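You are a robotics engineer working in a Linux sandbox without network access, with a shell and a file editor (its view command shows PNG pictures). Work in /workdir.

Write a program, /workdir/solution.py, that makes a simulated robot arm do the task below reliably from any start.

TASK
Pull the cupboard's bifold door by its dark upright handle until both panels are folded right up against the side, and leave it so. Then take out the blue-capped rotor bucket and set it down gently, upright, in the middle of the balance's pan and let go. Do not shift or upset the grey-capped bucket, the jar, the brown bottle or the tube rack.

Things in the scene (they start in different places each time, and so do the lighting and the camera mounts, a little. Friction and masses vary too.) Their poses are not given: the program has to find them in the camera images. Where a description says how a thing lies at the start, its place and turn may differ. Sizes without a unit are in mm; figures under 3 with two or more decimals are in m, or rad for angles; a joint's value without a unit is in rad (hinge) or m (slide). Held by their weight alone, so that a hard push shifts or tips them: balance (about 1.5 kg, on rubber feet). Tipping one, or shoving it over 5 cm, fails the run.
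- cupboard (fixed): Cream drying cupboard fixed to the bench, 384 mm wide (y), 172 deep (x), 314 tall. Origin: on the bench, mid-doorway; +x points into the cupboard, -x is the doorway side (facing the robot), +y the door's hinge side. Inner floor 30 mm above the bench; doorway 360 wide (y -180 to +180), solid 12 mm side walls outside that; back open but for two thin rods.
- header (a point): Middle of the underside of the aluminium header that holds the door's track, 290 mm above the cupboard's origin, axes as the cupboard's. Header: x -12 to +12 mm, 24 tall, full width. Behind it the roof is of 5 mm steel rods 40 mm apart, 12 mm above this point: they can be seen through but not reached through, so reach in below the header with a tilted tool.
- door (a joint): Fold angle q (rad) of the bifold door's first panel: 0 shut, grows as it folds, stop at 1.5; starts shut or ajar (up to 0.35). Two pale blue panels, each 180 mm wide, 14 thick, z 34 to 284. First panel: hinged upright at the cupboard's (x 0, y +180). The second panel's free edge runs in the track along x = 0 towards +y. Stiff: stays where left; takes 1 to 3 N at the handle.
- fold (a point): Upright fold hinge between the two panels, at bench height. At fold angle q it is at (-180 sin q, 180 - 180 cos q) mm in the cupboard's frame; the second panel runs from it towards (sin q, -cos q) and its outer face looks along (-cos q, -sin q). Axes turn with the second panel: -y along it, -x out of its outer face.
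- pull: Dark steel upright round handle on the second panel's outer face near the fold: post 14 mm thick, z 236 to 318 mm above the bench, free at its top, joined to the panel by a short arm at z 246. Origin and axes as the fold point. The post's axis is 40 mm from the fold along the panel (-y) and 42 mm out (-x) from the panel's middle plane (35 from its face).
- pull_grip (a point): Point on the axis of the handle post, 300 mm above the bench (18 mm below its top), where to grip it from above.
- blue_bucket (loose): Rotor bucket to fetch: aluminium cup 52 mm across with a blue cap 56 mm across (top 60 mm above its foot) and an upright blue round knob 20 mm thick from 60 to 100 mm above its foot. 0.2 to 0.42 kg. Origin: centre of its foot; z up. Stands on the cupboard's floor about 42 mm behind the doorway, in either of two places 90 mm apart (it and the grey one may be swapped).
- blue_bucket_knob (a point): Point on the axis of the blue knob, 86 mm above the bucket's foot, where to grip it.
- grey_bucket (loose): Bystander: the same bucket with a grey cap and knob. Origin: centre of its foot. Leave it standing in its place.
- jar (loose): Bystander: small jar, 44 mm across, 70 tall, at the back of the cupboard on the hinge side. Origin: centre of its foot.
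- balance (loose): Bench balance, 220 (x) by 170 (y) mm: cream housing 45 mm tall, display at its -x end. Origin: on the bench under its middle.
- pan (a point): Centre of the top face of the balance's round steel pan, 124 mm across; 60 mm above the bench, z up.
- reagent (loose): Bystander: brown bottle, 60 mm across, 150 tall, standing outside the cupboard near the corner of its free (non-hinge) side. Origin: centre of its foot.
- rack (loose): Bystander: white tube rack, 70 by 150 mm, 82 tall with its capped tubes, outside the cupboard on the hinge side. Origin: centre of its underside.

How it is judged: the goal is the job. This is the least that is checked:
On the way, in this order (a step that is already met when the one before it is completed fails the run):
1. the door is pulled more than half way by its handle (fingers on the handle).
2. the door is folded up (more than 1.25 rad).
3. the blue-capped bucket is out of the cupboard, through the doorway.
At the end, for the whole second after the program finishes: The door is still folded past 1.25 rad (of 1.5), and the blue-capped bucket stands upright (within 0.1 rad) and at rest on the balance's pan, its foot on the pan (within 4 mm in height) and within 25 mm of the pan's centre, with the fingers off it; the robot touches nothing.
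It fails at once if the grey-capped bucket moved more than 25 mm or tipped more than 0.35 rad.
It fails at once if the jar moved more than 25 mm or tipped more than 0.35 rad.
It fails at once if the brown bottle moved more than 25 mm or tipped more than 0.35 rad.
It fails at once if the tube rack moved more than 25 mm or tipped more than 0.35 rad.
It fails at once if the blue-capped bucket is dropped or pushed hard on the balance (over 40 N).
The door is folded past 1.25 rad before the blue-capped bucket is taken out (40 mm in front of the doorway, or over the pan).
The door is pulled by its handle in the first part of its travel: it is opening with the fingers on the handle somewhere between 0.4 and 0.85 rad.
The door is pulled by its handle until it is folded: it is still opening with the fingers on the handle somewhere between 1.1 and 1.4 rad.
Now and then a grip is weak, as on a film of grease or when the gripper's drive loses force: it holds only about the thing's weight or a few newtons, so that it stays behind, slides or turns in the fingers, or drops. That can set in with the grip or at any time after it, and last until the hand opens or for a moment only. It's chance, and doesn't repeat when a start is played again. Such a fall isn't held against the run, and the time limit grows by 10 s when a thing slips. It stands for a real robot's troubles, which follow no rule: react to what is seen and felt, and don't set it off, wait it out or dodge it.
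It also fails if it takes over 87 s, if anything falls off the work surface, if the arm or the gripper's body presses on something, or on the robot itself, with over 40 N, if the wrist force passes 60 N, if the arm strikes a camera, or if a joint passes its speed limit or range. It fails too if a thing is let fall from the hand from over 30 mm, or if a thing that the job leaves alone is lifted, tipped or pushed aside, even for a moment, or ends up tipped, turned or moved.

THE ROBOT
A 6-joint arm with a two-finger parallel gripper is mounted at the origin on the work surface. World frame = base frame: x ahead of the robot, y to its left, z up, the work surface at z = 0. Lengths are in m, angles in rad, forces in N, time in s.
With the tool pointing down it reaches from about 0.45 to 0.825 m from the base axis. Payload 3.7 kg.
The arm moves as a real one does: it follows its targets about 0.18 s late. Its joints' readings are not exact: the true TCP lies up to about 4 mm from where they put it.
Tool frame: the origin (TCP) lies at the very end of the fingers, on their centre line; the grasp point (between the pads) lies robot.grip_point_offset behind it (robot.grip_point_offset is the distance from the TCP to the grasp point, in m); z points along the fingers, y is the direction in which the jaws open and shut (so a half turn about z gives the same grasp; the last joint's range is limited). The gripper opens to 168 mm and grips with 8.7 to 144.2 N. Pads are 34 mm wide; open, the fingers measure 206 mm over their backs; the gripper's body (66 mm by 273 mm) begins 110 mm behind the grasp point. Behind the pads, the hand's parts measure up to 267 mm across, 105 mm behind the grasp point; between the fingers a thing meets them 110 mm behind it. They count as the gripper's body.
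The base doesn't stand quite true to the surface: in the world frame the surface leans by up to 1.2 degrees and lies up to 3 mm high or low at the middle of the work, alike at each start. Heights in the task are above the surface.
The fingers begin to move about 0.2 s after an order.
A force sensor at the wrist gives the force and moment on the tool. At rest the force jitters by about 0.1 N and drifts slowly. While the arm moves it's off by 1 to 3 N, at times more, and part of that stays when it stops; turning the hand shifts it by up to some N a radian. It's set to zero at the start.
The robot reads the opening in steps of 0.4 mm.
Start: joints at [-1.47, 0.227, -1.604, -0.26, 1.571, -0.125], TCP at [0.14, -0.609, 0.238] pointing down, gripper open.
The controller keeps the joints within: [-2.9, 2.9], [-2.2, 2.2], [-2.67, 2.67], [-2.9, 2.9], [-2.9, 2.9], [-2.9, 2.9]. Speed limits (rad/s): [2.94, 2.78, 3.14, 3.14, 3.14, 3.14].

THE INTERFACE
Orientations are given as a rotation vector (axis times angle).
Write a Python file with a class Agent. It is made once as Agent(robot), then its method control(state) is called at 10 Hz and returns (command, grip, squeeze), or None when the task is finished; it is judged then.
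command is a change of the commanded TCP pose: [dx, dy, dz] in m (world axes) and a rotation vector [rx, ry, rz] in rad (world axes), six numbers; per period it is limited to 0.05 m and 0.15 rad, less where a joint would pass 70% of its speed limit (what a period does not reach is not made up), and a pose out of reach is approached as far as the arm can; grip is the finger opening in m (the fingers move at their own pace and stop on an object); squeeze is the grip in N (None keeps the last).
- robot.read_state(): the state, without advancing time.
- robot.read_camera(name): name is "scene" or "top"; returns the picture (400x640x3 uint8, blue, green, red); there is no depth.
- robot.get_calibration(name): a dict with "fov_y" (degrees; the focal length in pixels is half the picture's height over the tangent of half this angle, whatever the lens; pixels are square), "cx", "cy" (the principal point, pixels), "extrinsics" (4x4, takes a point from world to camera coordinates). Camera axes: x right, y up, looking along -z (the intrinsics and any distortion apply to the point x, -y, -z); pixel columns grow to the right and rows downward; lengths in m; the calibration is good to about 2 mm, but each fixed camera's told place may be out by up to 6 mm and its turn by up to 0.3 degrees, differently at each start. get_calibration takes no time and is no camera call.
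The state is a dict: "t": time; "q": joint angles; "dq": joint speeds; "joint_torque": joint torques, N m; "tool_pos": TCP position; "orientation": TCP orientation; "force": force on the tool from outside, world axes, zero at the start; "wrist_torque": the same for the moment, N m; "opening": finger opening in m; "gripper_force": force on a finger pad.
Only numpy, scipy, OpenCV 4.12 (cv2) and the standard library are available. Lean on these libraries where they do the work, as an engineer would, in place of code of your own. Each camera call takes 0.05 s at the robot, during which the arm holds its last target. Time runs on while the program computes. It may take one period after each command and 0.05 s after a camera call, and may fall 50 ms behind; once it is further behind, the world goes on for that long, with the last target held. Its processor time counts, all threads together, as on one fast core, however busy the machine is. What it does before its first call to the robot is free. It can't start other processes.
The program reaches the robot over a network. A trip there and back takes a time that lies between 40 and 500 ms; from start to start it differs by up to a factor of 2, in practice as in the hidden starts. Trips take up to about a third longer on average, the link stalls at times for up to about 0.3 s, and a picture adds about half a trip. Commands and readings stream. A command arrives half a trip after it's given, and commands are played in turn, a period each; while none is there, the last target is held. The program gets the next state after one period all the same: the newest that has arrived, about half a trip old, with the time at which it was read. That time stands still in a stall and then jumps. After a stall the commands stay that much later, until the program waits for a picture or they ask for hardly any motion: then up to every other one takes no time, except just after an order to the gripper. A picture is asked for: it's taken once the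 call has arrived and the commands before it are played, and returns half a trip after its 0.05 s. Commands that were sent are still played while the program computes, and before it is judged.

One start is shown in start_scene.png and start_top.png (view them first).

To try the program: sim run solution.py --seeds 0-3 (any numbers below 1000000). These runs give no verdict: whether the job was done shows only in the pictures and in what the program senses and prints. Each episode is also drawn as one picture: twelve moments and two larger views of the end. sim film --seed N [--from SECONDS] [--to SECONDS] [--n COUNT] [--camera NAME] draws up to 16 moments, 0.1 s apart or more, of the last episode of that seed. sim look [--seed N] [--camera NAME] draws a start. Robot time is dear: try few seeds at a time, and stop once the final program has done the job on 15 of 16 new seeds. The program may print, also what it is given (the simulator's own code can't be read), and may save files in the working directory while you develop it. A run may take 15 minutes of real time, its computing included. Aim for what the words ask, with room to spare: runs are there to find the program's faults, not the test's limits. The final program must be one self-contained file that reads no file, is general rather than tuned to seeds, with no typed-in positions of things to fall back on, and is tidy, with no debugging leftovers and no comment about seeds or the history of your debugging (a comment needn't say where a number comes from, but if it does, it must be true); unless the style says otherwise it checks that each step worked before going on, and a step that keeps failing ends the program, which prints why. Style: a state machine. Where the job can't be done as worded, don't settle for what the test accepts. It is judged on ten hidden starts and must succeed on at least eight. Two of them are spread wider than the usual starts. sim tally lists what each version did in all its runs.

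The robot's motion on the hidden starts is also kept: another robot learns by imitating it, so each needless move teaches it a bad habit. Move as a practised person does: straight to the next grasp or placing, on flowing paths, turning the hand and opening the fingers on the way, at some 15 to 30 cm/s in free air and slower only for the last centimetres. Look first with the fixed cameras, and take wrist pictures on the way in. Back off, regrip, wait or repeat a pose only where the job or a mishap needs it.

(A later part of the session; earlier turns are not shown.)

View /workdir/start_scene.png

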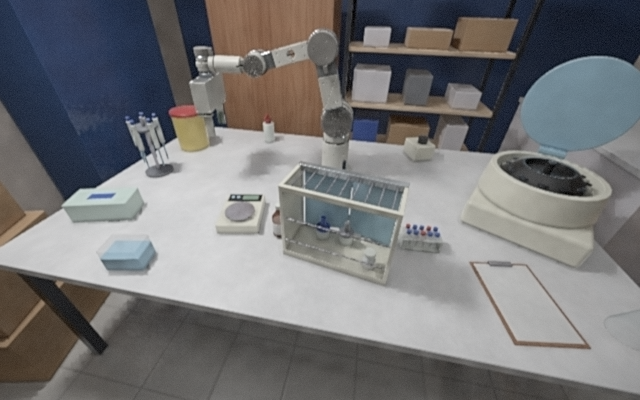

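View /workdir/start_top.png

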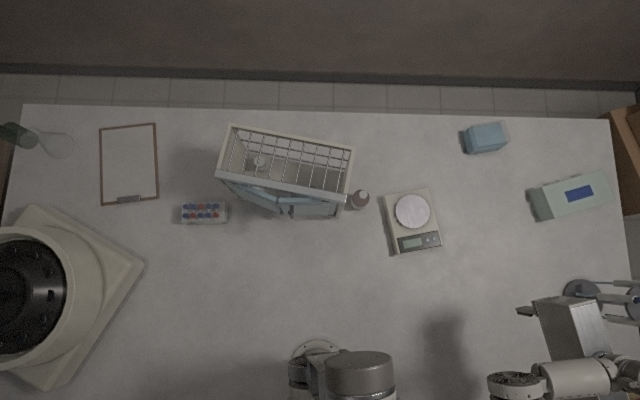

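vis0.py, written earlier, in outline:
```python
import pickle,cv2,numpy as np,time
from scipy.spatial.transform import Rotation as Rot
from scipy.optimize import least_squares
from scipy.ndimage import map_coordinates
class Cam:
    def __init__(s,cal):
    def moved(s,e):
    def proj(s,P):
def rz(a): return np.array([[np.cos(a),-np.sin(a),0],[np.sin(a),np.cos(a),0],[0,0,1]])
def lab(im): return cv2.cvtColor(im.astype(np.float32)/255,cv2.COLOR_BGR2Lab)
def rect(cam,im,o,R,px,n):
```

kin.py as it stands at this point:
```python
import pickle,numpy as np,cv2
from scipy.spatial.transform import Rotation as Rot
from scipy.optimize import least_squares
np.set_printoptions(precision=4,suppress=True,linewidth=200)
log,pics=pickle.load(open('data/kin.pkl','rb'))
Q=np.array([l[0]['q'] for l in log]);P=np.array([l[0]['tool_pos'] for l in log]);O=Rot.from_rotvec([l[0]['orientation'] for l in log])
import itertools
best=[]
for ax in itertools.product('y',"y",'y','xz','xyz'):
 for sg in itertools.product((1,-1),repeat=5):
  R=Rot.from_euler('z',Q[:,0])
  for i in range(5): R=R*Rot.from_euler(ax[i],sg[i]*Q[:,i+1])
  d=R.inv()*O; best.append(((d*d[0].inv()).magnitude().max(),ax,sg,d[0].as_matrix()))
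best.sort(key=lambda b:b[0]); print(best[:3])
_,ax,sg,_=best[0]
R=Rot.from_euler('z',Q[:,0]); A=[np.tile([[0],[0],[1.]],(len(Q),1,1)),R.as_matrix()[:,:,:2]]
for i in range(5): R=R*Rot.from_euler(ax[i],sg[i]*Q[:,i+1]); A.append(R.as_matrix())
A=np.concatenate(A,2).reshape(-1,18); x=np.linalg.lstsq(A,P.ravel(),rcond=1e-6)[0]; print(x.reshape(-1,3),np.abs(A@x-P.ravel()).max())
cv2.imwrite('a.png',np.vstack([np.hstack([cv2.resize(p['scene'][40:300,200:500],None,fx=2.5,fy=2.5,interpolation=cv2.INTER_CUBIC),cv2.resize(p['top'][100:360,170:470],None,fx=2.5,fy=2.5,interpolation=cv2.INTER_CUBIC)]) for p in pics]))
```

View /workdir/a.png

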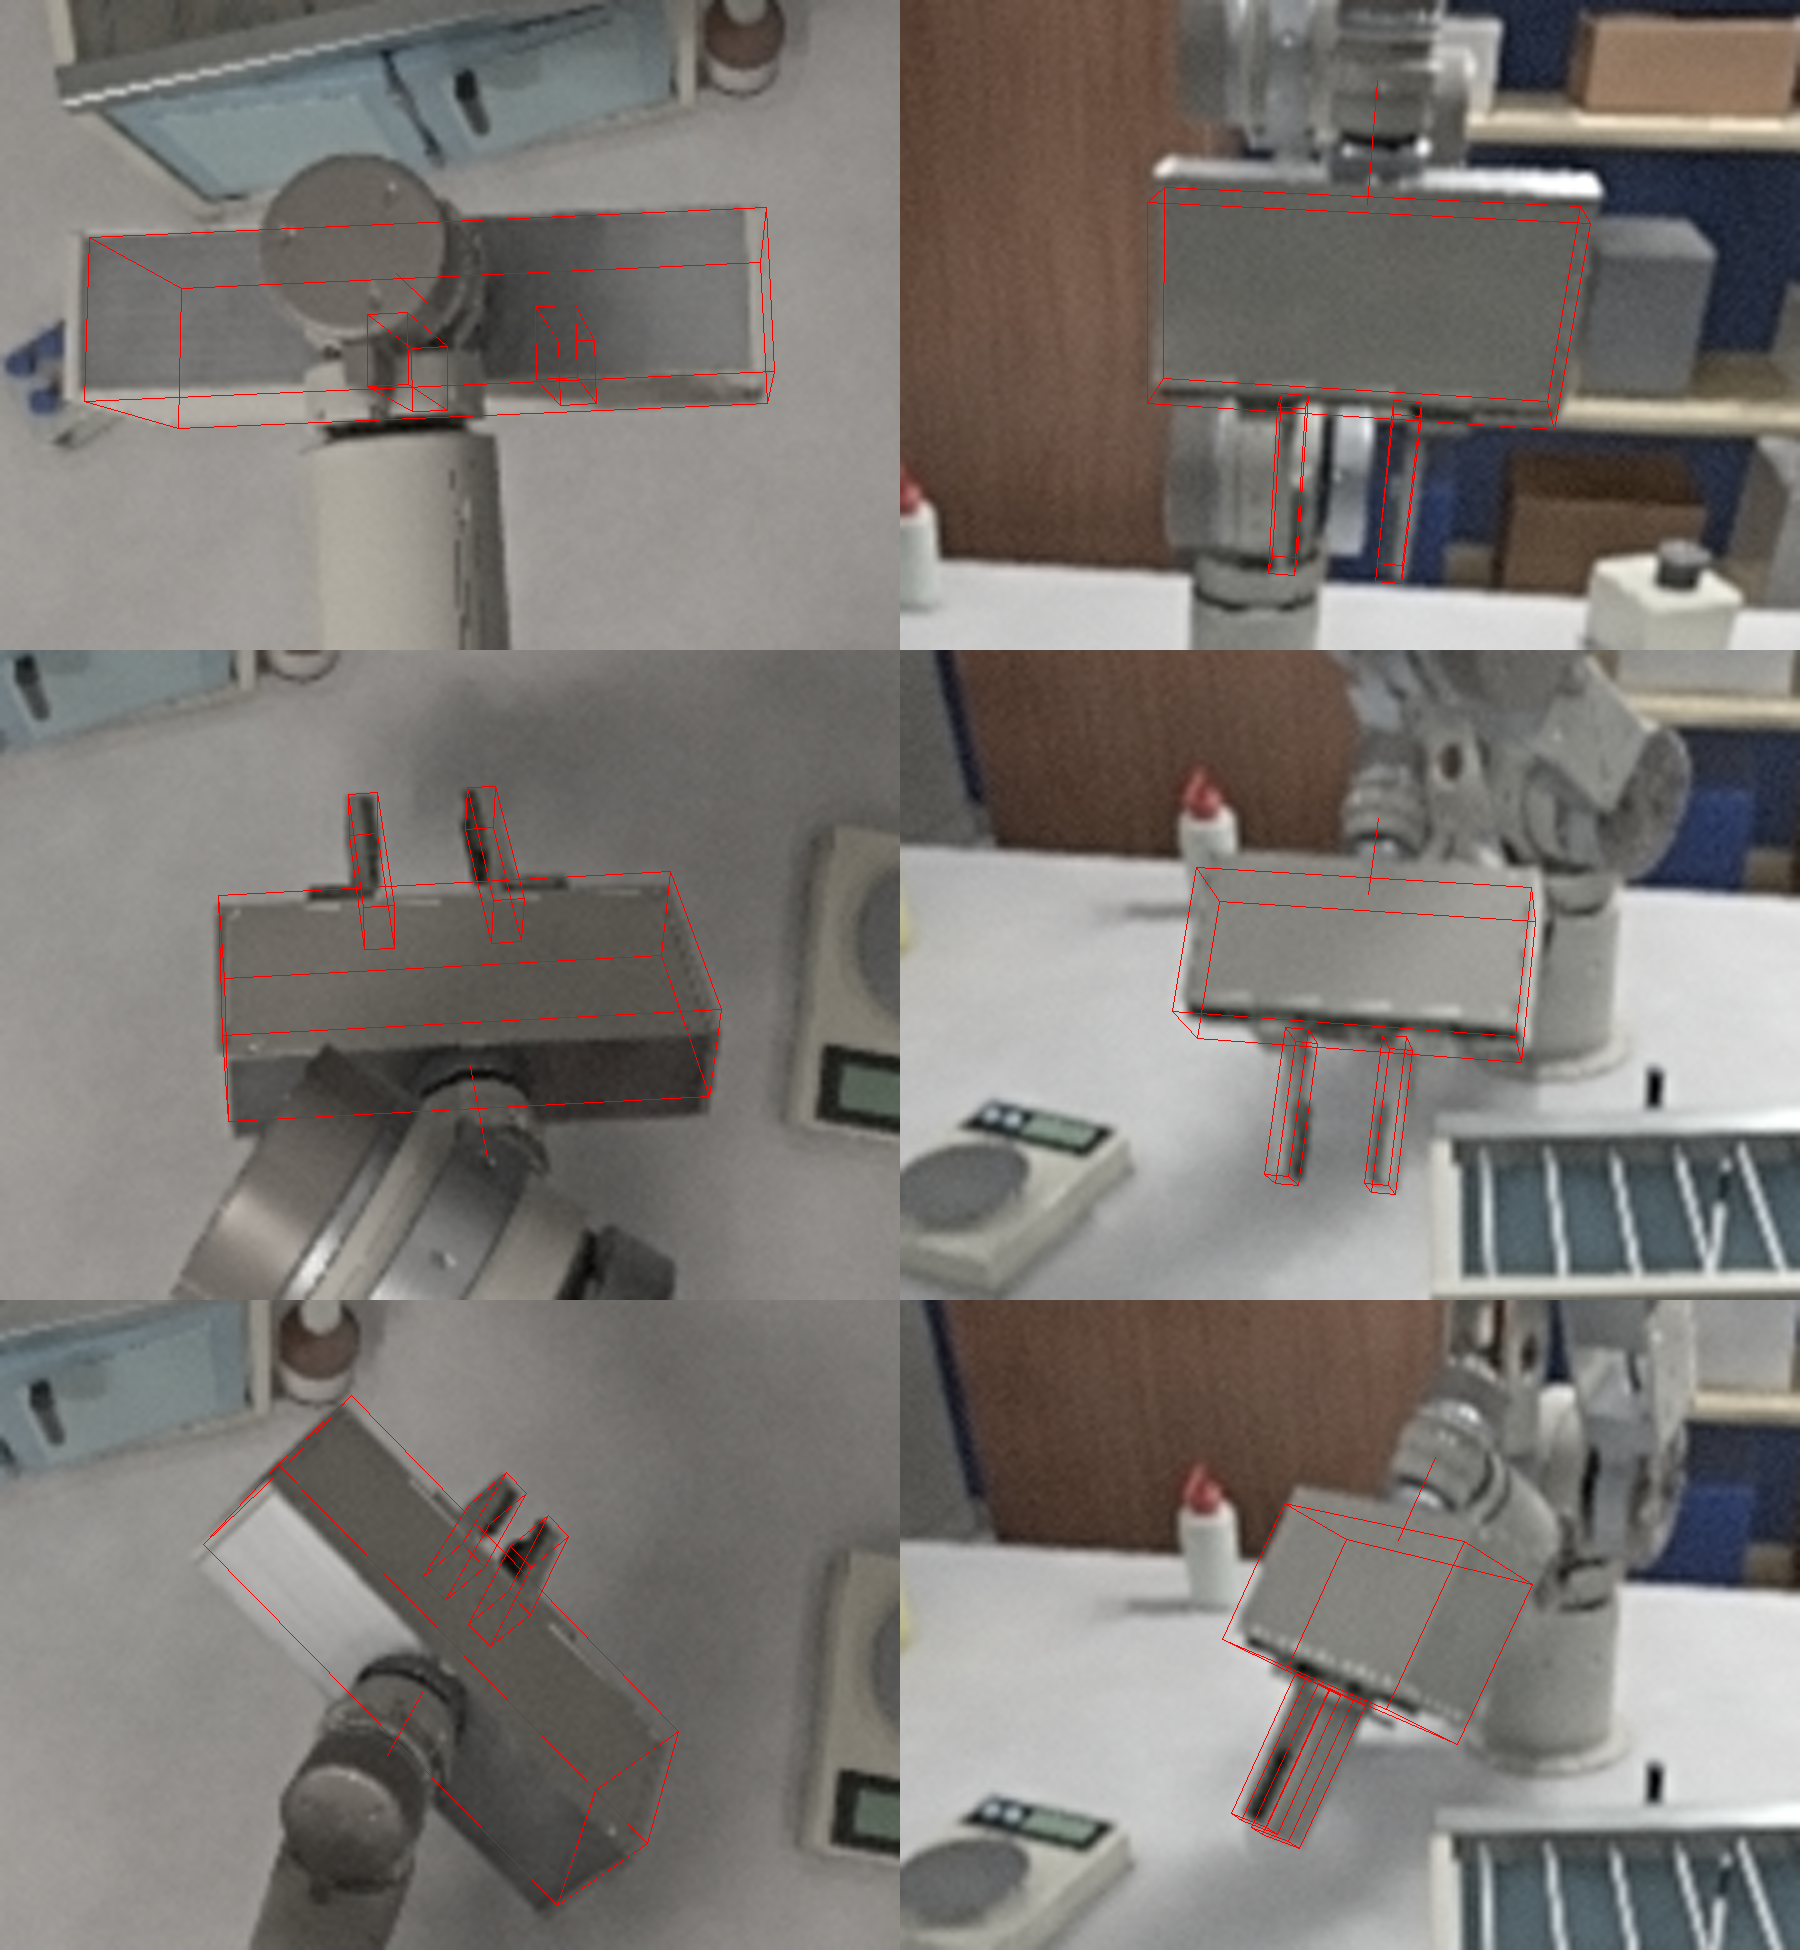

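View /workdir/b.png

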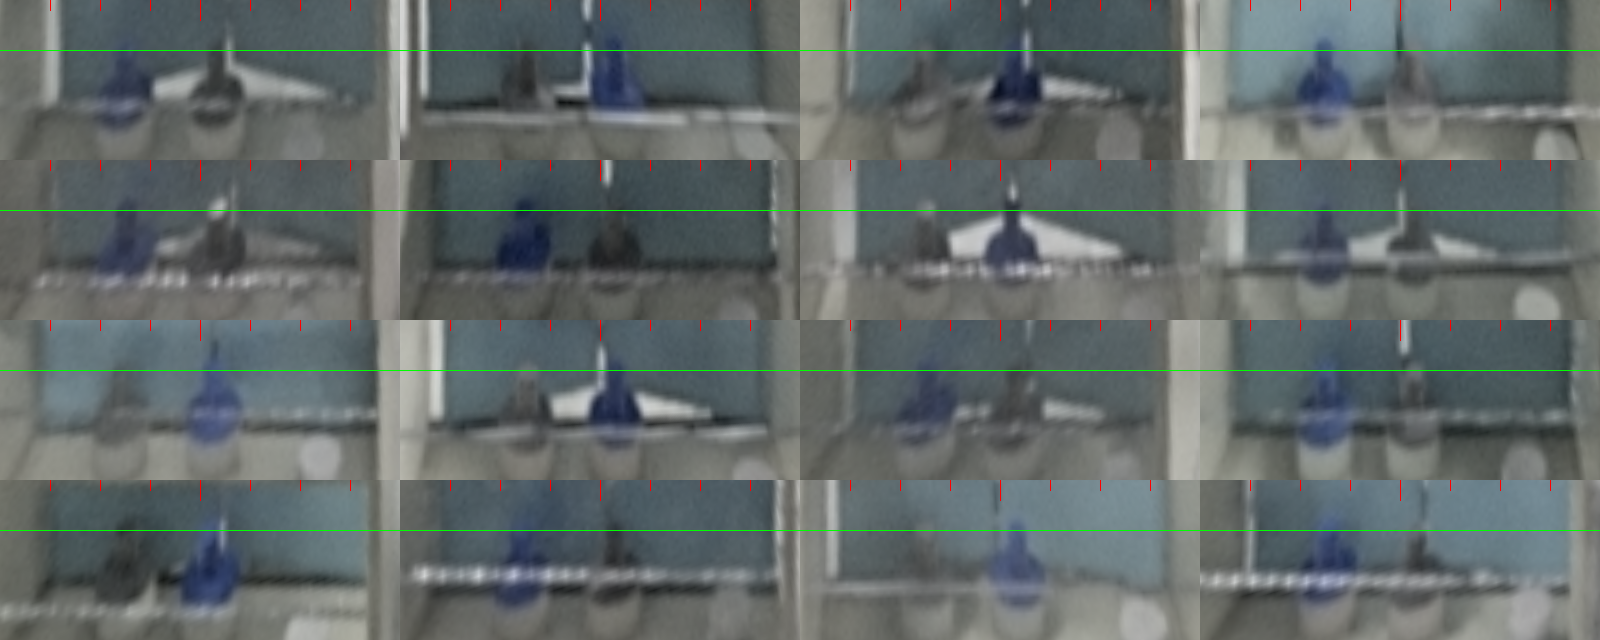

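```bash
cd /workdir; cat > t3.py <<'EOF'
from vis0 import *
np.set_printoptions(linewidth=220,precision=2,suppress=True)
g,tb,X=pickle.load(open('fit1.pkl','rb'))
def ori(yaw,tilt): return rz(yaw)@Rot.from_euler('y',-tilt).as_matrix()@np.diag([1,-1,-1])
def seg(a,b): return np.linspace(a,b,int(np.linalg.norm(np.subtract(a,b))/.003)+2)
def sdf(P,lo,hi):
    d=np.maximum(lo-P,P-hi); return np.linalg.norm(np.maximum(d,0),axis=-1)+np.minimum(d.max(-1),0)
def env(q):
    f=np.array([-.18*np.sin(q),.18-.18*np.cos(q),0]); d=np.array([np.sin(q),-np.cos(q),0]); n=np.array([-np.cos(q),-np.sin(q),0]); z=np.array([0,0,1])
    h=f+.04*d+.042*n
    S=[seg((-.012,-.19,z_),(-.012,.19,z_)) for z_ in (.29,.314)]+[seg((x,-.18,0),(x,-.18,.3)) for x in (-.012,0,.02,.04)]
    S+=[seg(f+.007*n+z*z_,f+.007*n+.18*d+z*z_) for z_ in np.arange(.284,.15,-.01)]
    return np.vstack(S),seg(h+z*.236,h+z*.318)
def clear(p,R,q):
    A,H=env(q); lo=np.array([-.033,-.1365,-.26]); hi=np.array([.033,.1365,-.1165])
    return min(sdf((A-p)@R,lo,hi).min(),sdf((H-p)@R,lo,hi).min()-.007)
def ik(p,R):
    z=R[:,2]; w=p-.3134*z; r=np.hypot(*w[:2]); q1=np.arctan2(w[1],w[0])-np.arcsin(.078/r)
    zl=rz(-q1)@z; s=np.arctan2(-zl[2],zl[0]); x=np.sqrt(r*r-.078**2)-.2302*np.sin(s); h=w[2]-.3096-.2302*np.cos(s)
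    c=(x*x+h*h-.3346**2-.3257**2)/(2*.3346*.3257); e=np.arccos(np.clip(c,-1,1)); q2=np.arctan2(x,h)-np.arctan2(.3257*np.sin(e),.3346+.3257*np.cos(e))
    return np.array([q1,q2,-e,s-q2-e,np.arccos(-zl[1]),x])
log,pics=pickle.load(open('data/kin.pkl','rb'))
st=log[-1][0]; print(st['q'],ik(st['tool_pos'],Rot.from_rotvec(st['orientation']).as_matrix()))
yaws=np.arange(-30,41,5)
for y in (-.075,.015):
    print(y,'\n  ',yaws)
    for th in range(30,71,5):
        print(th,np.array([int(1000*clear(np.array([.042,y,.118])+.0115*ori(np.radians(a),np.radians(th))[:,2],ori(np.radians(a),np.radians(th)),1.48)) for a in yaws]))
for k in range(16):
    for y,a,th in ((-.075,-10,45),(.015,15,45)):
        R=rz(X[k,2])@ori(np.radians(a),np.radians(th)); p=rz(X[k,2])@[.042,y,.118]+[*X[k,:2],0]+.0115*R[:,2]
        print(k,X[k,:3],ik(p,R),end='  ')
    print()
EOF
python3 t3.py
```

```text
[-0.37  0.41 -2.56 -2.07  1.45  0.48] [-0.37  0.41 -2.56 -2.07  1.45  0.19]
-0.075 
   [-30 -25 -20 -15 -10  -5   0   5  10  15  20  25  30  35  40]
30 [-32 -32 -29 -21 -13 -14 -21 -27 -32 -32 -32 -32 -32 -32 -32]
35 [-32 -24 -16  -7   0  -7 -14 -21 -26 -32 -32 -32 -32 -32 -32]
40 [-20 -11  -3   6   7  -1  -7 -13 -20 -26 -30 -32 -32 -32 -32]
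45 [ -7   1  12  22  16   6  -1  -7 -13 -19 -24 -29 -32 -32 -32]
50 [  0  10  21  10  15  14   5  -2  -7 -13 -19 -24 -27 -31 -31]
55 [ -3   6  10   0  14  22  13   4  -2  -8 -13 -17 -22 -26 -29]
60 [ -5   3  11   2  14  29  20  11   3  -2  -8 -13 -17 -21 -24]
65 [ -8   1  12   2  14  32  27  18   9   2  -4  -8 -12 -17 -20]
70 [ -9   0  10   0  14  33  33  24  15   8   0  -4  -8 -12 -16]
0.015 
   [-30 -25 -20 -15 -10  -5   0   5  10  15  20  25  30  35  40]
30 [-32 -32 -31 -30 -23 -15 -11  -6 -13 -21 -29 -32 -32 -32 -32]
35 [-32 -32 -32 -32 -25 -15 -10  -5  -9  -7 -16 -25 -32 -32 -32]
40 [-32 -32 -32 -32 -27 -15  -9 -13  -9   4  -3 -11 -20 -27 -27]
45 [-32 -32 -32 -32 -28 -15 -16 -23  -9   4  12   1  -7 -16 -21]
50 [-32 -32 -32 -32 -29 -19 -24 -24  -9   4  16  17   5  -7 -21]
55 [-32 -32 -32 -32 -30 -27 -32 -24  -9   4  16  17   5  -7 -21]
60 [-32 -32 -32 -32 -30 -28 -30 -24  -9   4  16  17   5  -7 -21]
65 [-32 -32 -32 -32 -30 -15 -11  -7  -2   7  21  17   5  -7 -21]
70 [-32 -32 -32 -32 -30 -15  -6   2  12  21  28  17   5  -7 -21]
0 [ 0.54  0.1  -0.19] [ 0.05  1.   -2.4  -2.57  1.28  0.2 ]  0 [ 0.54  0.1  -0.19] [ 0.04  1.02 -2.36 -2.59  1.59  0.21]  
1 [0.64 0.18 0.18] [ 0.08  1.   -1.99 -2.2   1.52  0.33]  1 [0.64 0.18 0.18] [ 0.08  0.98 -2.   -2.16  1.83  0.33]  
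2 [ 0.58  0.06 -0.16] [-0.08  0.99 -2.29 -2.48  1.39  0.23]  2 [ 0.58  0.06 -0.16] [-0.09  0.99 -2.28 -2.47  1.7   0.24]  
3 [0.63 0.15 0.03] [ 0.06  0.98 -2.09 -2.28  1.43  0.3 ]  3 [0.63 0.15 0.03] [ 0.05  0.98 -2.08 -2.26  1.74  0.3 ]  
4 [ 0.64  0.   -0.17] [-0.18  0.98 -2.11 -2.3   1.45  0.29]  4 [ 0.64  0.   -0.17] [-0.19  0.98 -2.11 -2.28  1.77  0.3 ]  
5 [ 0.64  0.09 -0.09] [-0.03  0.98 -2.09 -2.28  1.41  0.3 ]  5 [ 0.64  0.09 -0.09] [-0.04  0.98 -2.08 -2.27  1.72  0.3 ]  
6 [ 0.6   0.15 -0.05] [ 0.09  0.97 -2.19 -2.35  1.35  0.27]  6 [ 0.6   0.15 -0.05] [ 0.09  0.98 -2.16 -2.36  1.66  0.28]  
7 [0.57 0.11 0.11] [-0.06  0.99 -2.26 -2.47  1.57  0.24]  7 [0.57 0.11 0.11] [-0.07  0.96 -2.29 -2.41  1.88  0.24]  
8 [ 0.5   0.04 -0.11] [-0.19  1.09 -2.48 -2.78  1.5   0.16]  8 [ 0.5   0.04 -0.11] [-0.19  1.07 -2.49 -2.75  1.81  0.16]  
9 [0.64 0.12 0.11] [-0.03  0.99 -2.06 -2.27  1.54  0.31]  9 [0.64 0.12 0.11] [-0.03  0.97 -2.08 -2.22  1.85  0.31]  
10 [ 0.56 -0.05 -0.14] [-0.35  1.   -2.32 -2.53  1.59  0.22]  10 [ 0.56 -0.05 -0.14] [-0.35  0.97 -2.35 -2.47  1.9   0.22]  
11 [ 0.53  0.17 -0.09] [ 0.18  0.98 -2.37 -2.51  1.26  0.21]  11 [ 0.53  0.17 -0.09] [ 0.17  1.01 -2.32 -2.54  1.57  0.22]  
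12 [ 0.66 -0.   -0.13] [-0.19  0.99 -2.03 -2.23  1.49  0.32]  12 [ 0.66 -0.   -0.13] [-0.2   0.98 -2.03 -2.2   1.8   0.32]  
13 [ 0.48  0.16 -0.18] [ 0.24  1.01 -2.51 -2.64  1.16  0.16]  13 [ 0.48  0.16 -0.18] [ 0.23  1.05 -2.44 -2.7   1.46  0.18]  
14 [0.6  0.12 0.15] [-0.05  0.99 -2.17 -2.37  1.58  0.27]  14 [0.6  0.12 0.15] [-0.05  0.95 -2.2  -2.31  1.89  0.27]  
15 [ 0.53  0.04 -0.18] [-0.12  1.04 -2.44 -2.68  1.41  0.18]  15 [ 0.53  0.04 -0.18] [-0.13  1.04 -2.43 -2.67  1.72  0.18]
```

```bash
cd /workdir; cat > t4.py <<'EOF'
from vis0 import *
g,tb,X=pickle.load(open('fit1.pkl','rb'))
SIG=np.array([.003]*3+[.002]*3)
log,pics=pickle.load(open('data/kin.pkl','rb'))
d=D[1]; pics=[dict(d,st=d['state'])]+pics
rows=[]
for p in pics:
    row=[];q=p['st']['q']
    v=lambda a:np.array([np.sin(a),0,np.cos(a)])
    s=np.array([0,0,.3096]);e=s+.3346*v(q[1]);w=e+.3257*v(q[1]-q[2]);f=w+.2302*v(q[1]-q[2]+q[3])
    for c,n in enumerate(('top','scene')):
        cam=Cam(p[n+'_cal']).moved(X[1,3+6*c:9+6*c]*SIG)
        o=np.clip((cam.proj(rz(q[0])@(s+e+w+f)/4)-[120,75]).astype(int),0,[400,250]); im=cv2.resize(p[n][o[1]:o[1]+150,o[0]:o[0]+240],None,fx=3.4,fy=3.4,interpolation=cv2.INTER_CUBIC)
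        for y,col in ((0,(0,0,255)),(.078,(0,255,0)),(-.078,(255,0,0))):
            u=((cam.proj((np.array([s*0,s,e,w,f])+[0,y,0])@rz(q[0]).T)-o+.5)*3.4).astype(np.int32); cv2.polylines(im,[u],False,col,1)
        row.append(im)
    rows.append(np.hstack(row))
cv2.imwrite('a.png',np.vstack(rows))
EOF
python3 t4.py
```

View /workdir/a.png

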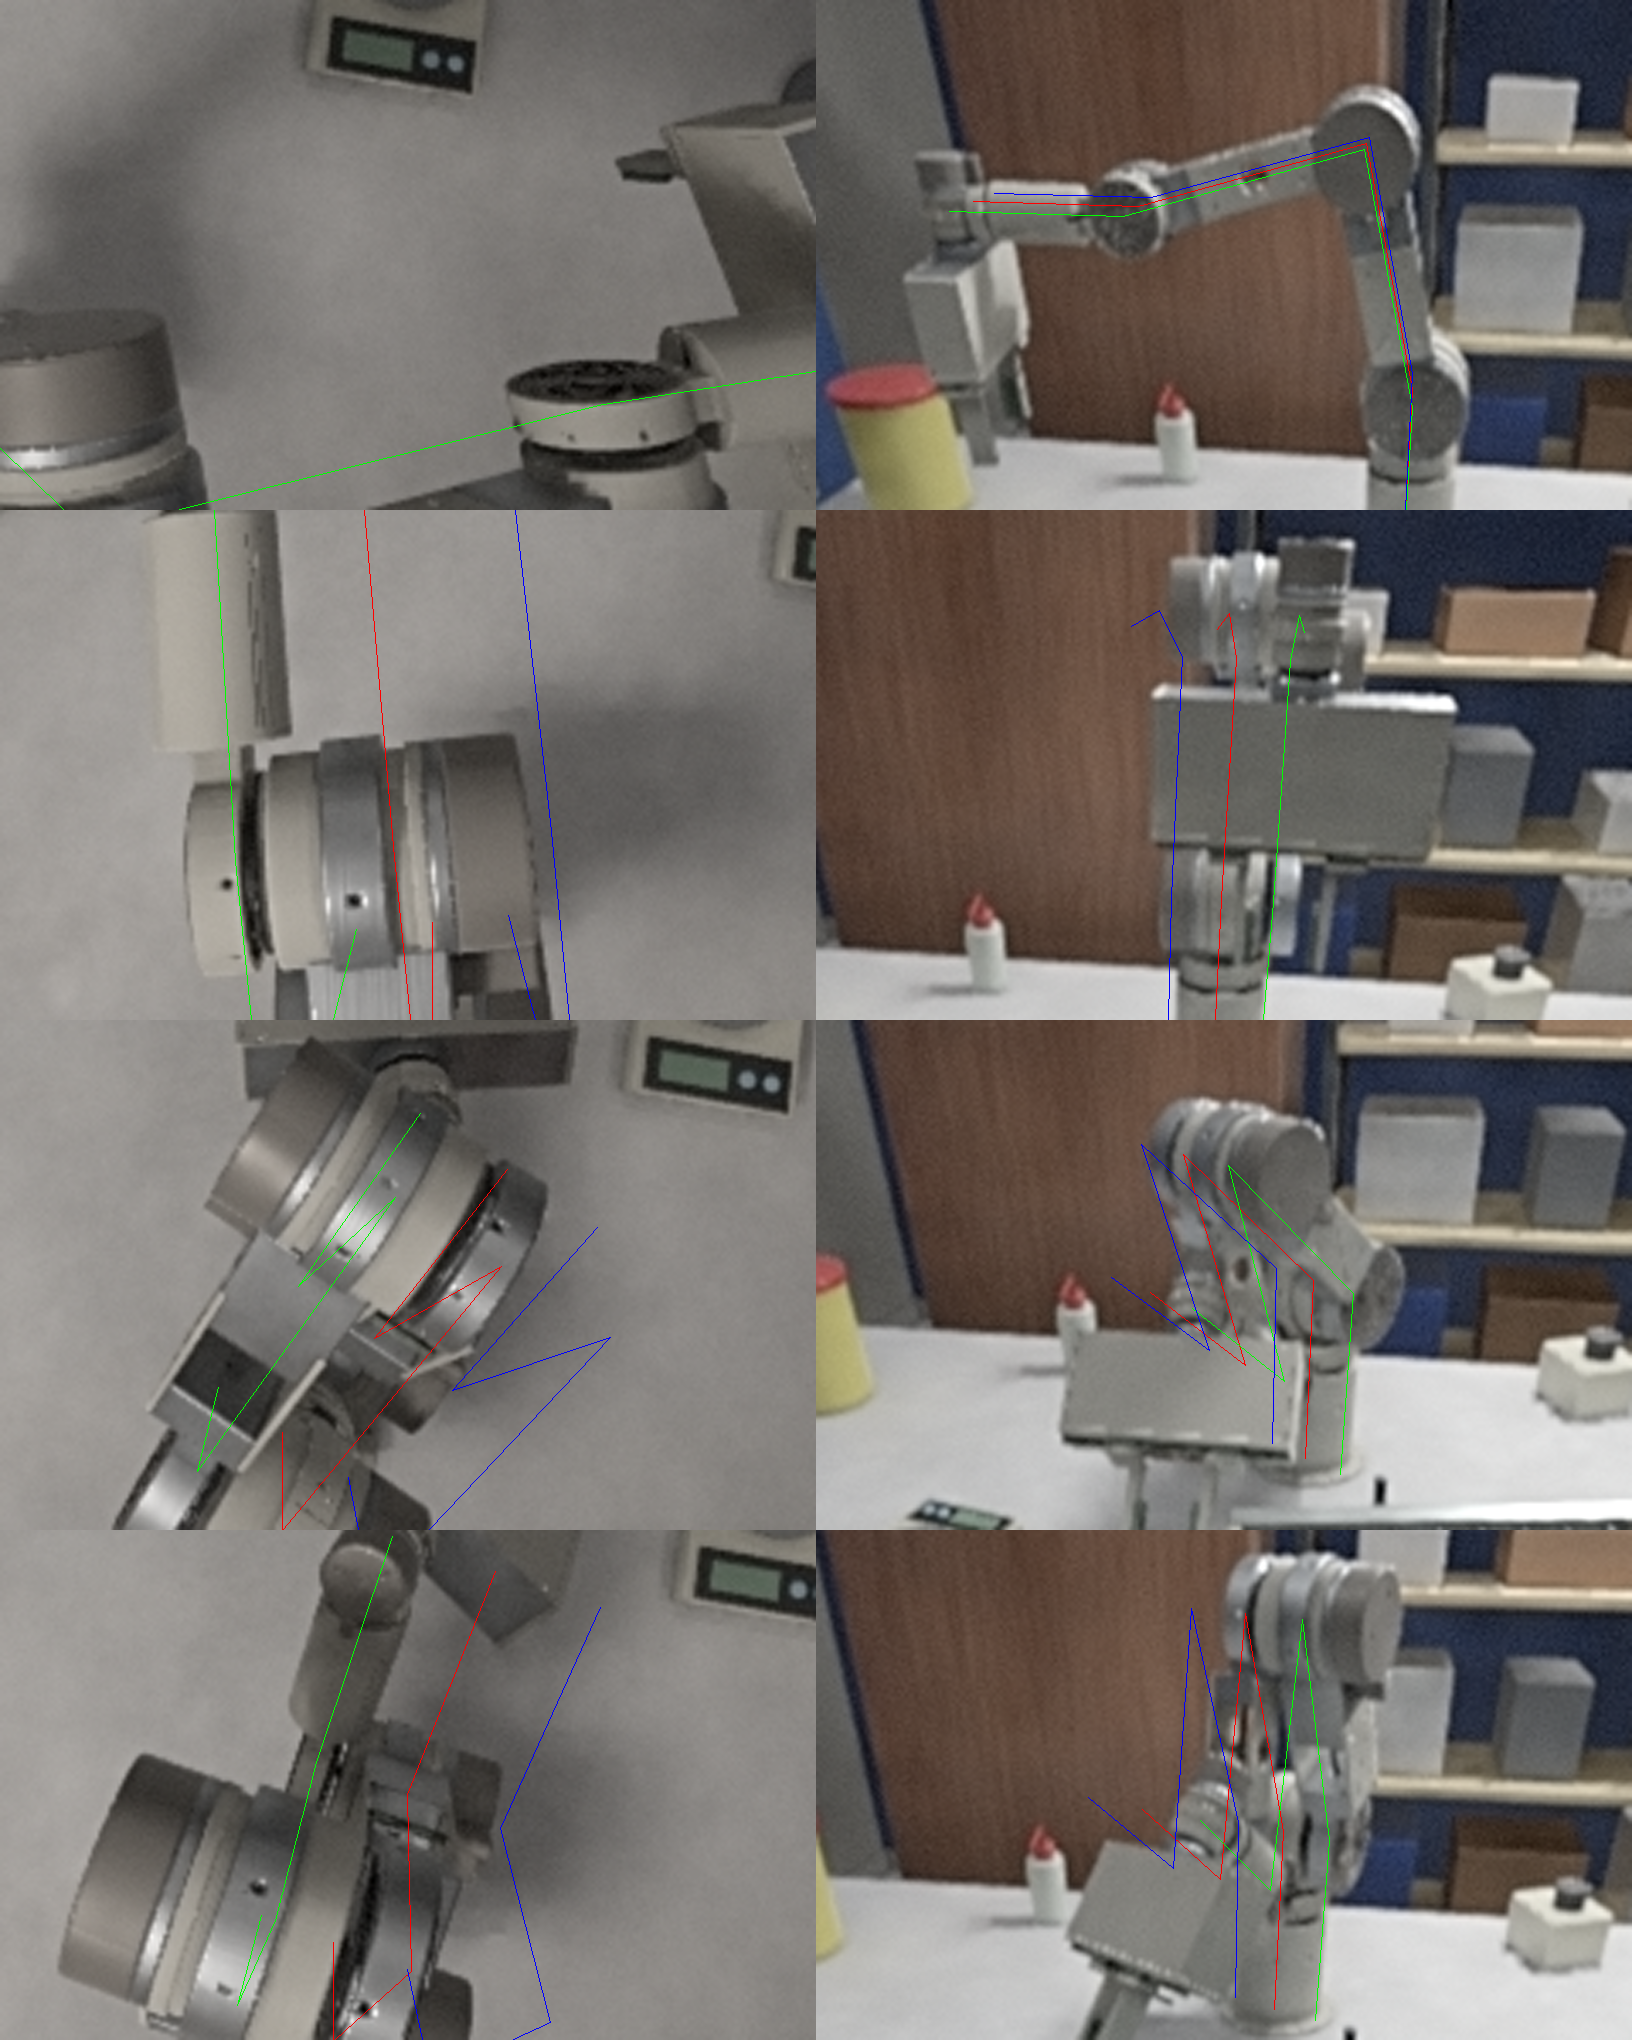

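```bash
cd /workdir; cat > probe3.py <<'EOF'
import numpy as np, cv2, pickle
from scipy.spatial.transform import Rotation as Rot
def fk(q):
    R=Rot.from_euler('z',q[0]); p=R.apply([0,.078,.3096])
    for ax,a,v in (('y',q[1],(0,0,.3346)),('y',-q[2],(0,0,.3257)),('y',q[3],(0,0,.2302)),('z',q[4],(0,-.3134,0))):
        R=R*Rot.from_euler(ax,a); p=p+R.apply(v)
    return p,R*Rot.from_euler('y',-q[5])*Rot.from_matrix([[0,-1,0],[0,0,-1],[1,0,0]])
class Agent:
    def __init__(s, robot):
        s.r=robot; s.log=[]; s.g=s.run(); s.pics=[]
        s.q=np.array([-1.47, 0.227, -1.604, -0.26, 1.571, -0.125]); s.p,s.R=fk(s.q)
    def step(s,q):
        pn,Rn=fk(q); c=np.r_[pn-s.p,(Rn*s.R.inv()).as_rotvec()]; s.p,s.R,s.q=pn,Rn,np.array(q); return c
    def go(s,q,T):
        q0=s.q.copy(); n=int(T*10)
        for i in range(1,n+1):
            u=i/n; u=u*u*(3-2*u); yield s.step(q0+u*(np.array(q)-q0))
    def run(s):
        for q3,q4 in ((-2.45,-2.62),(-2.62,-2.45)):
            yield from s.go([-1.2,.6,q3,q4,1.57,0],3 if q3>-2.5 else 1)
            H=[]
            while s.q[3]>-2.88:
                yield s.step(s.q-[0,0,0,.006,0,0])
                t=s.st['joint_torque']; H.append(t[3])
                if len(H)%2==0: print(np.round(s.st['q'][2:4],3),round(s.q[3],3),np.round(t[1:5],1))
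                if len(H)>10 and abs(H[-1]-H[-4])>2: print('contact'); break
            s.pics.append(s.r.read_camera('scene'))
        pickle.dump(s.pics,open('data/fold.pkl','wb'))
    def control(s,st):
        s.st=st
        c=next(s.g,None)
        if c is None: return None
        return c,.05,20
EOF
sim run probe3.py --seeds 1; python3 -c "
import pickle,cv2,numpy as np
cv2.imwrite('a.png',np.hstack([cv2.resize(p[40:200,200:380],None,fx=5,fy=5,interpolation=cv2.INTER_CUBIC) for p in pickle.load(open('data/fold.pkl','rb'))]))"
```

View /workdir/a.png

```text
seed 1: stopped at 6.42 s: the arm or the gripper's body pressed on something with over 40 N (6.42 s)
  peaks (forces smoothed over 0.04 s; joint_speed as a share of its limit): {'wrist_N': 0.89, 'joint_speed': 0.37}
  printed:
    [-2.444 -2.601] -2.632 [-36.5   8.4  -7.   -0.4]
    [-2.449 -2.624] -2.644 [-32.4   6.4  -7.6  -0.4]
    [-2.45  -2.637] -2.656 [-31.9   6.   -7.6  -0.4]
    [-2.45  -2.649] -2.668 [-32.1   6.   -7.6  -0.4]
    [-2.45  -2.661] -2.68 [-31.8   5.9  -7.5  -0.4]
    [-2.45  -2.672] -2.692 [-31.8   5.8  -7.4  -0.3]
    [-2.45  -2.685] -2.704 [-31.7   5.6  -7.3  -0.4]
    [-2.45  -2.697] -2.716 [-31.6   5.6  -7.2  -0.4]
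    [-2.45  -2.709] -2.728 [-31.5   5.5  -7.2  -0.4]
    [-2.45  -2.721] -2.74 [-31.4   5.4  -7.1  -0.4]
    [-2.45  -2.733] -2.752 [-31.4   5.3  -7.   -0.4]
    [-2.45  -2.745] -2.764 [-31.3   5.3  -6.9  -0.3]
    [-2.45  -2.757] -2.776 [-31.2   5.2  -6.8  -0.4]
    [-2.45  -2.769] -2.788 [-31.2   5.1  -6.7  -0.3]
    [-2.45 -2.78] -2.8 [-31.1   5.   -6.7  -0.3]
    [-2.45  -2.793] -2.812 [-31.    4.9  -6.5  -0.4]
    [-2.45  -2.804] -2.824 [-31.    4.8  -9.7  -0.3]
    contact
seed 1 drawn, picture: /workdir/pics/film_18_1.png
1 run
Traceback (most recent call last):
  File "<string>", line 3, in <module>
    cv2.imwrite('a.png',np.hstack([cv2.resize(p[40:200,200:380],None,fx=5,fy=5,interpolation=cv2.INTER_CUBIC) for p in pickle.load(open('data/fold.pkl','rb'))]))
                                                                                                                                   ~~~~^^^^^^^^^^^^^^^^^^^^^^
FileNotFoundError: [Errno 2] No such file or directory: 'data/fold.pkl'
```

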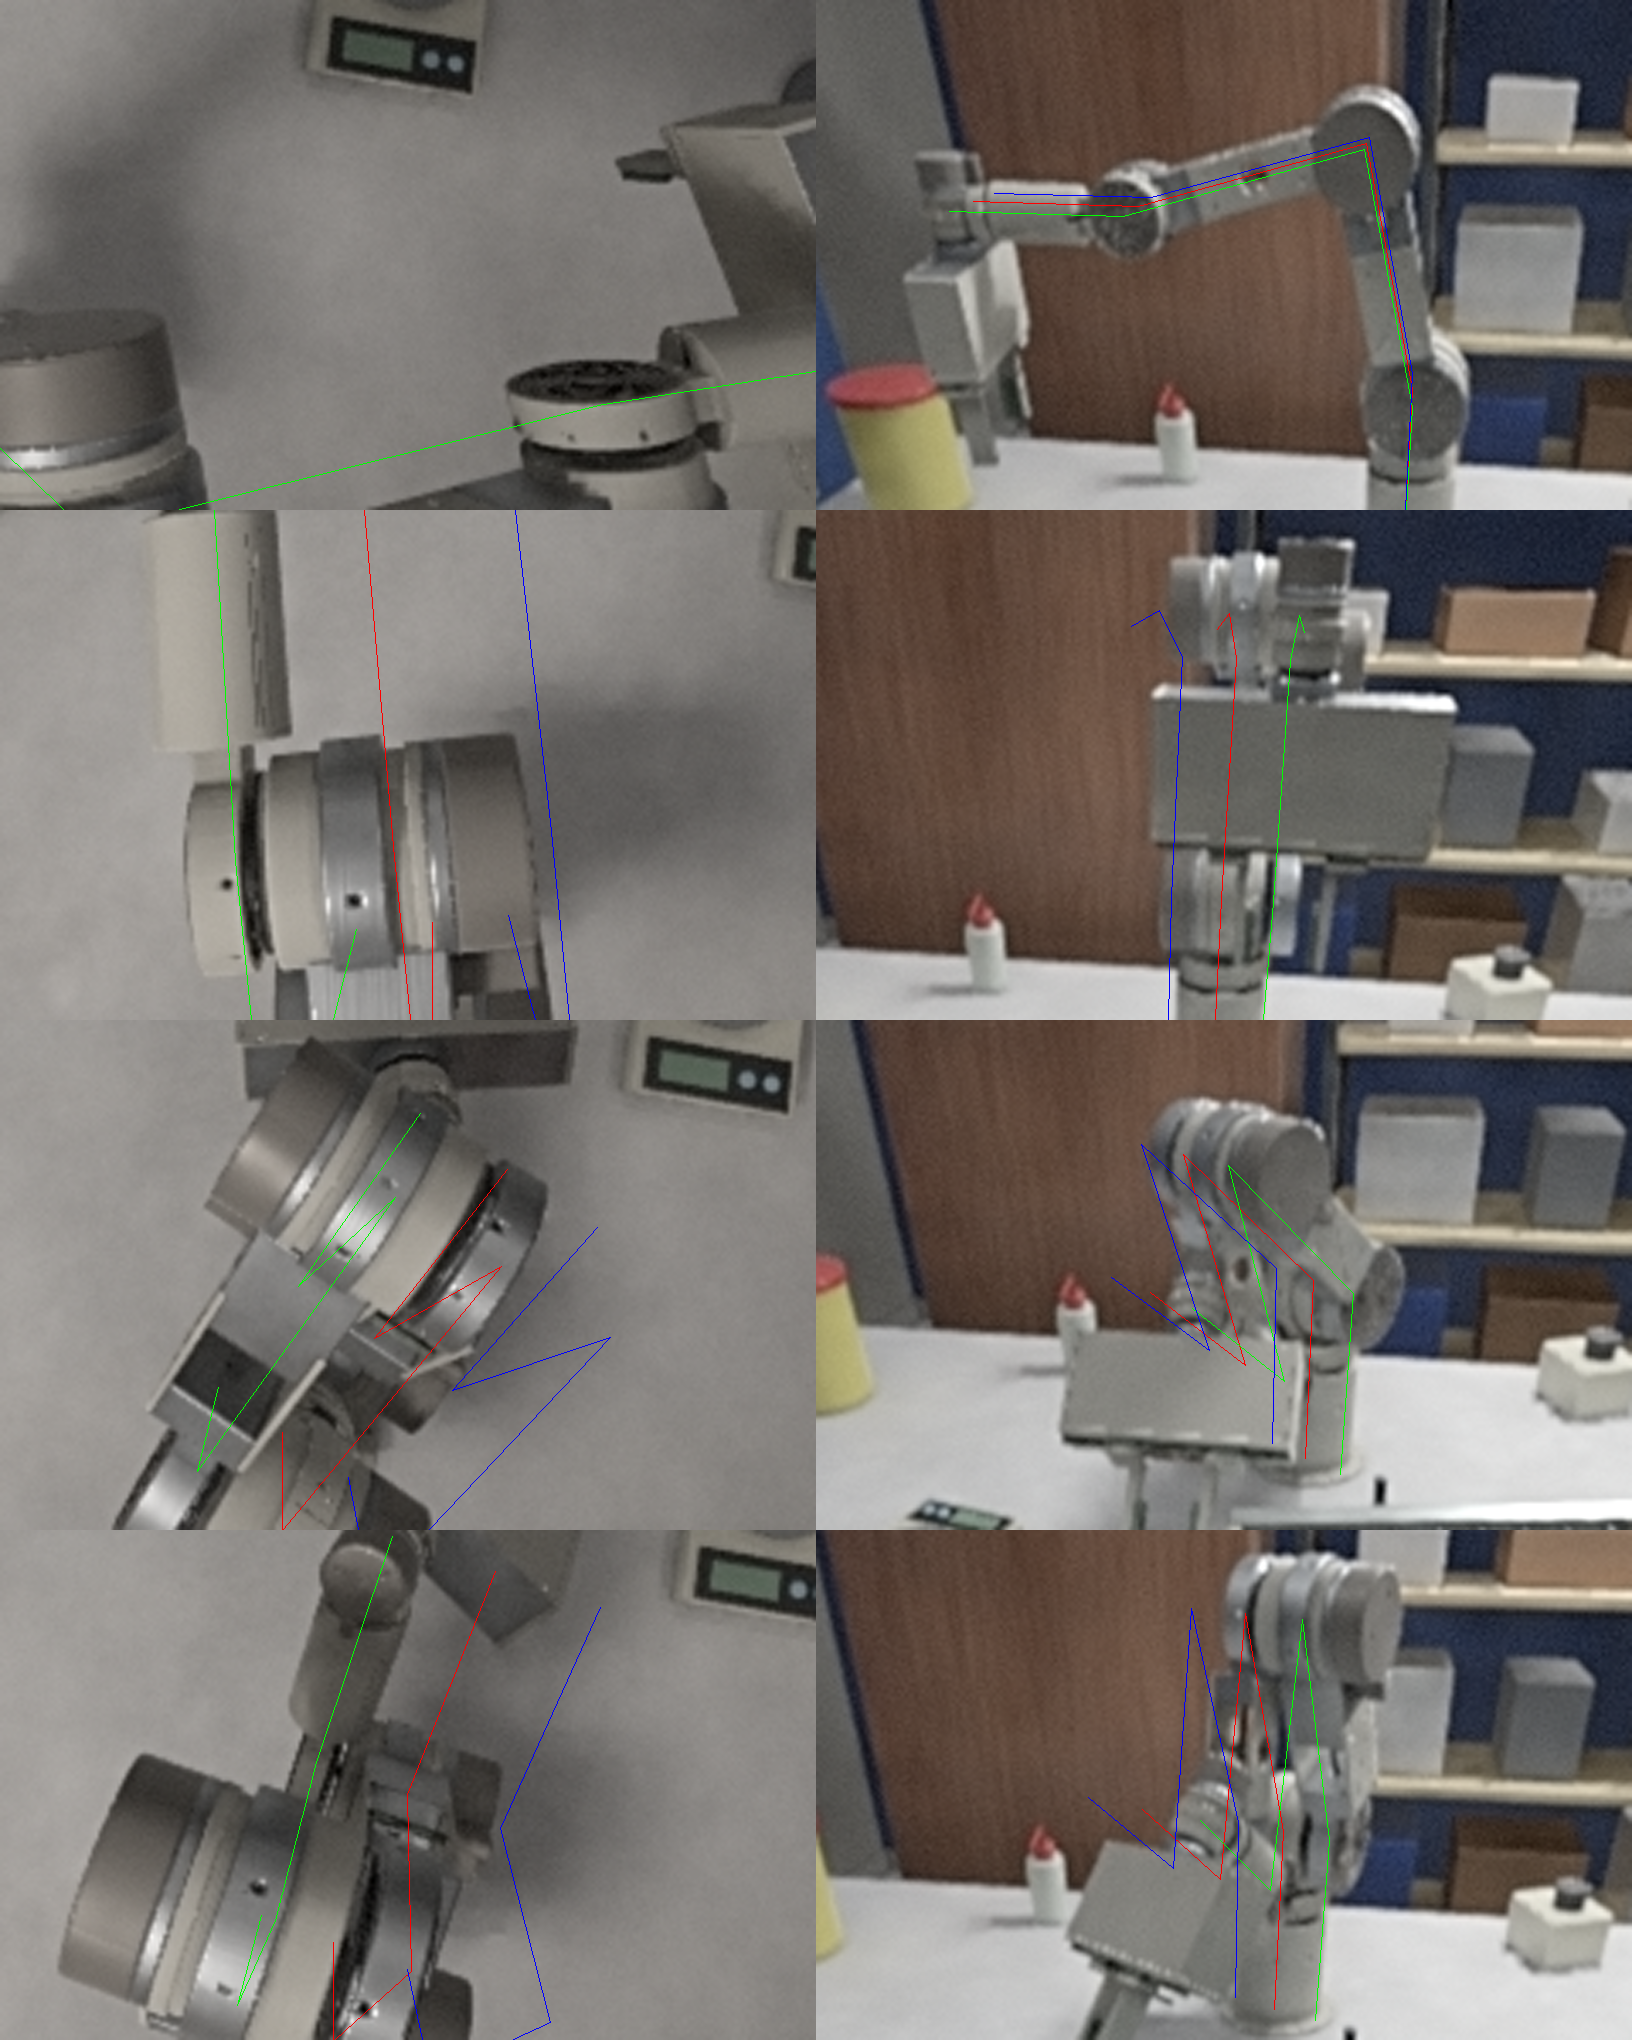

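```bash
cd /workdir; cat > t5.py <<'EOF'
from vis0 import *
g,tb,X=pickle.load(open('fit1.pkl','rb'))
SIG=np.array([.003]*3+[.002]*3)
def frame(p,tb):
    R=Rot.from_rotvec([tb[1],-tb[0],0]).as_matrix()@rz(p[2]); return R,np.array([p[0],p[1],tb[2]+tb[0]*(p[0]-.6)+tb[1]*p[1]])
A=0;T=[]
for k,d in enumerate(D):
    cam=Cam(d['scene_cal']).moved(X[k,9:]*SIG); R,o=frame(X[k],tb)
    A=A+rect(cam,d['scene'],o+R@[.154,0,.15],np.c_[R[:,1],-R[:,2]],.001,(400,320)).astype(float)/16
    im=d['top'].astype(np.float32)+8; 
    f=lambda im:(im[...,0]-im[...,1])/(im[...,0]+im[...,1])
    s=d['scene'].astype(np.float32)+8; u=cam.proj(o+R@[.042,-.03,.1]).astype(int)
    T.append(np.hstack([np.clip(np.log(im[...,0]/im[...,2])[110:250,190:380]*500+60,0,255),cv2.resize(np.clip(f(s)[u[1]-35:u[1]+35,u[0]-35:u[0]+35]*700+30,0,255),None,fx=2,fy=2)]))
    print(k,f(s)[u[1]-35:u[1]+35,u[0]-35:u[0]+35].max().round(2),end='; ')
p=A[:,100:300].mean((1,2)); print([(310-i,int(p[i])) for i in range(90,260,3)])
cam=Cam(D[6]['top_cal']).moved(X[6,3:9]*SIG)
b=rect(cam,D[6]['top'],np.array([.52,-.2,.045]),np.c_[[0,-1,0],[-1,0,0]],.001,(400,320))
cv2.imwrite('a.png',cv2.resize(np.hstack([A,b]),None,fx=2,fy=2)); cv2.imwrite('b.png',np.vstack([np.hstack(T[i:i+4]) for i in range(0,16,4)]))
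EOF
python3 t5.py 2>/dev/null
```

View /workdir/a.png

View /workdir/b.png

```text
0 0.15; 1 0.28; 2 0.3; 3 0.26; 4 0.16; 5 0.32; 6 0.13; 7 0.11; 8 0.19; 9 0.26; 10 0.14; 11 0.19; 12 0.28; 13 0.22; 14 0.15; 15 0.23; [(220, 91), (217, 91), (214, 90), (211, 90), (208, 90), (205, 91), (202, 91), (199, 89), (196, 86), (193, 84), (190, 89), (187, 101), (184, 115), (181, 120), (178, 112), (175, 100), (172, 92), (169, 91), (166, 96), (163, 101), (160, 105), (157, 108), (154, 109), (151, 110), (148, 110), (145, 110), (142, 111), (139, 111), (136, 112), (133, 113), (130, 114), (127, 116), (124, 117), (121, 120), (118, 122), (115, 124), (112, 126), (109, 128), (106, 129), (103, 130), (100, 131), (97, 132), (94, 132), (91, 132), (88, 131), (85, 128), (82, 125), (79, 124), (76, 126), (73, 130), (70, 134), (67, 136), (64, 137), (61, 137), (58, 137), (55, 137), (52, 138)]
```

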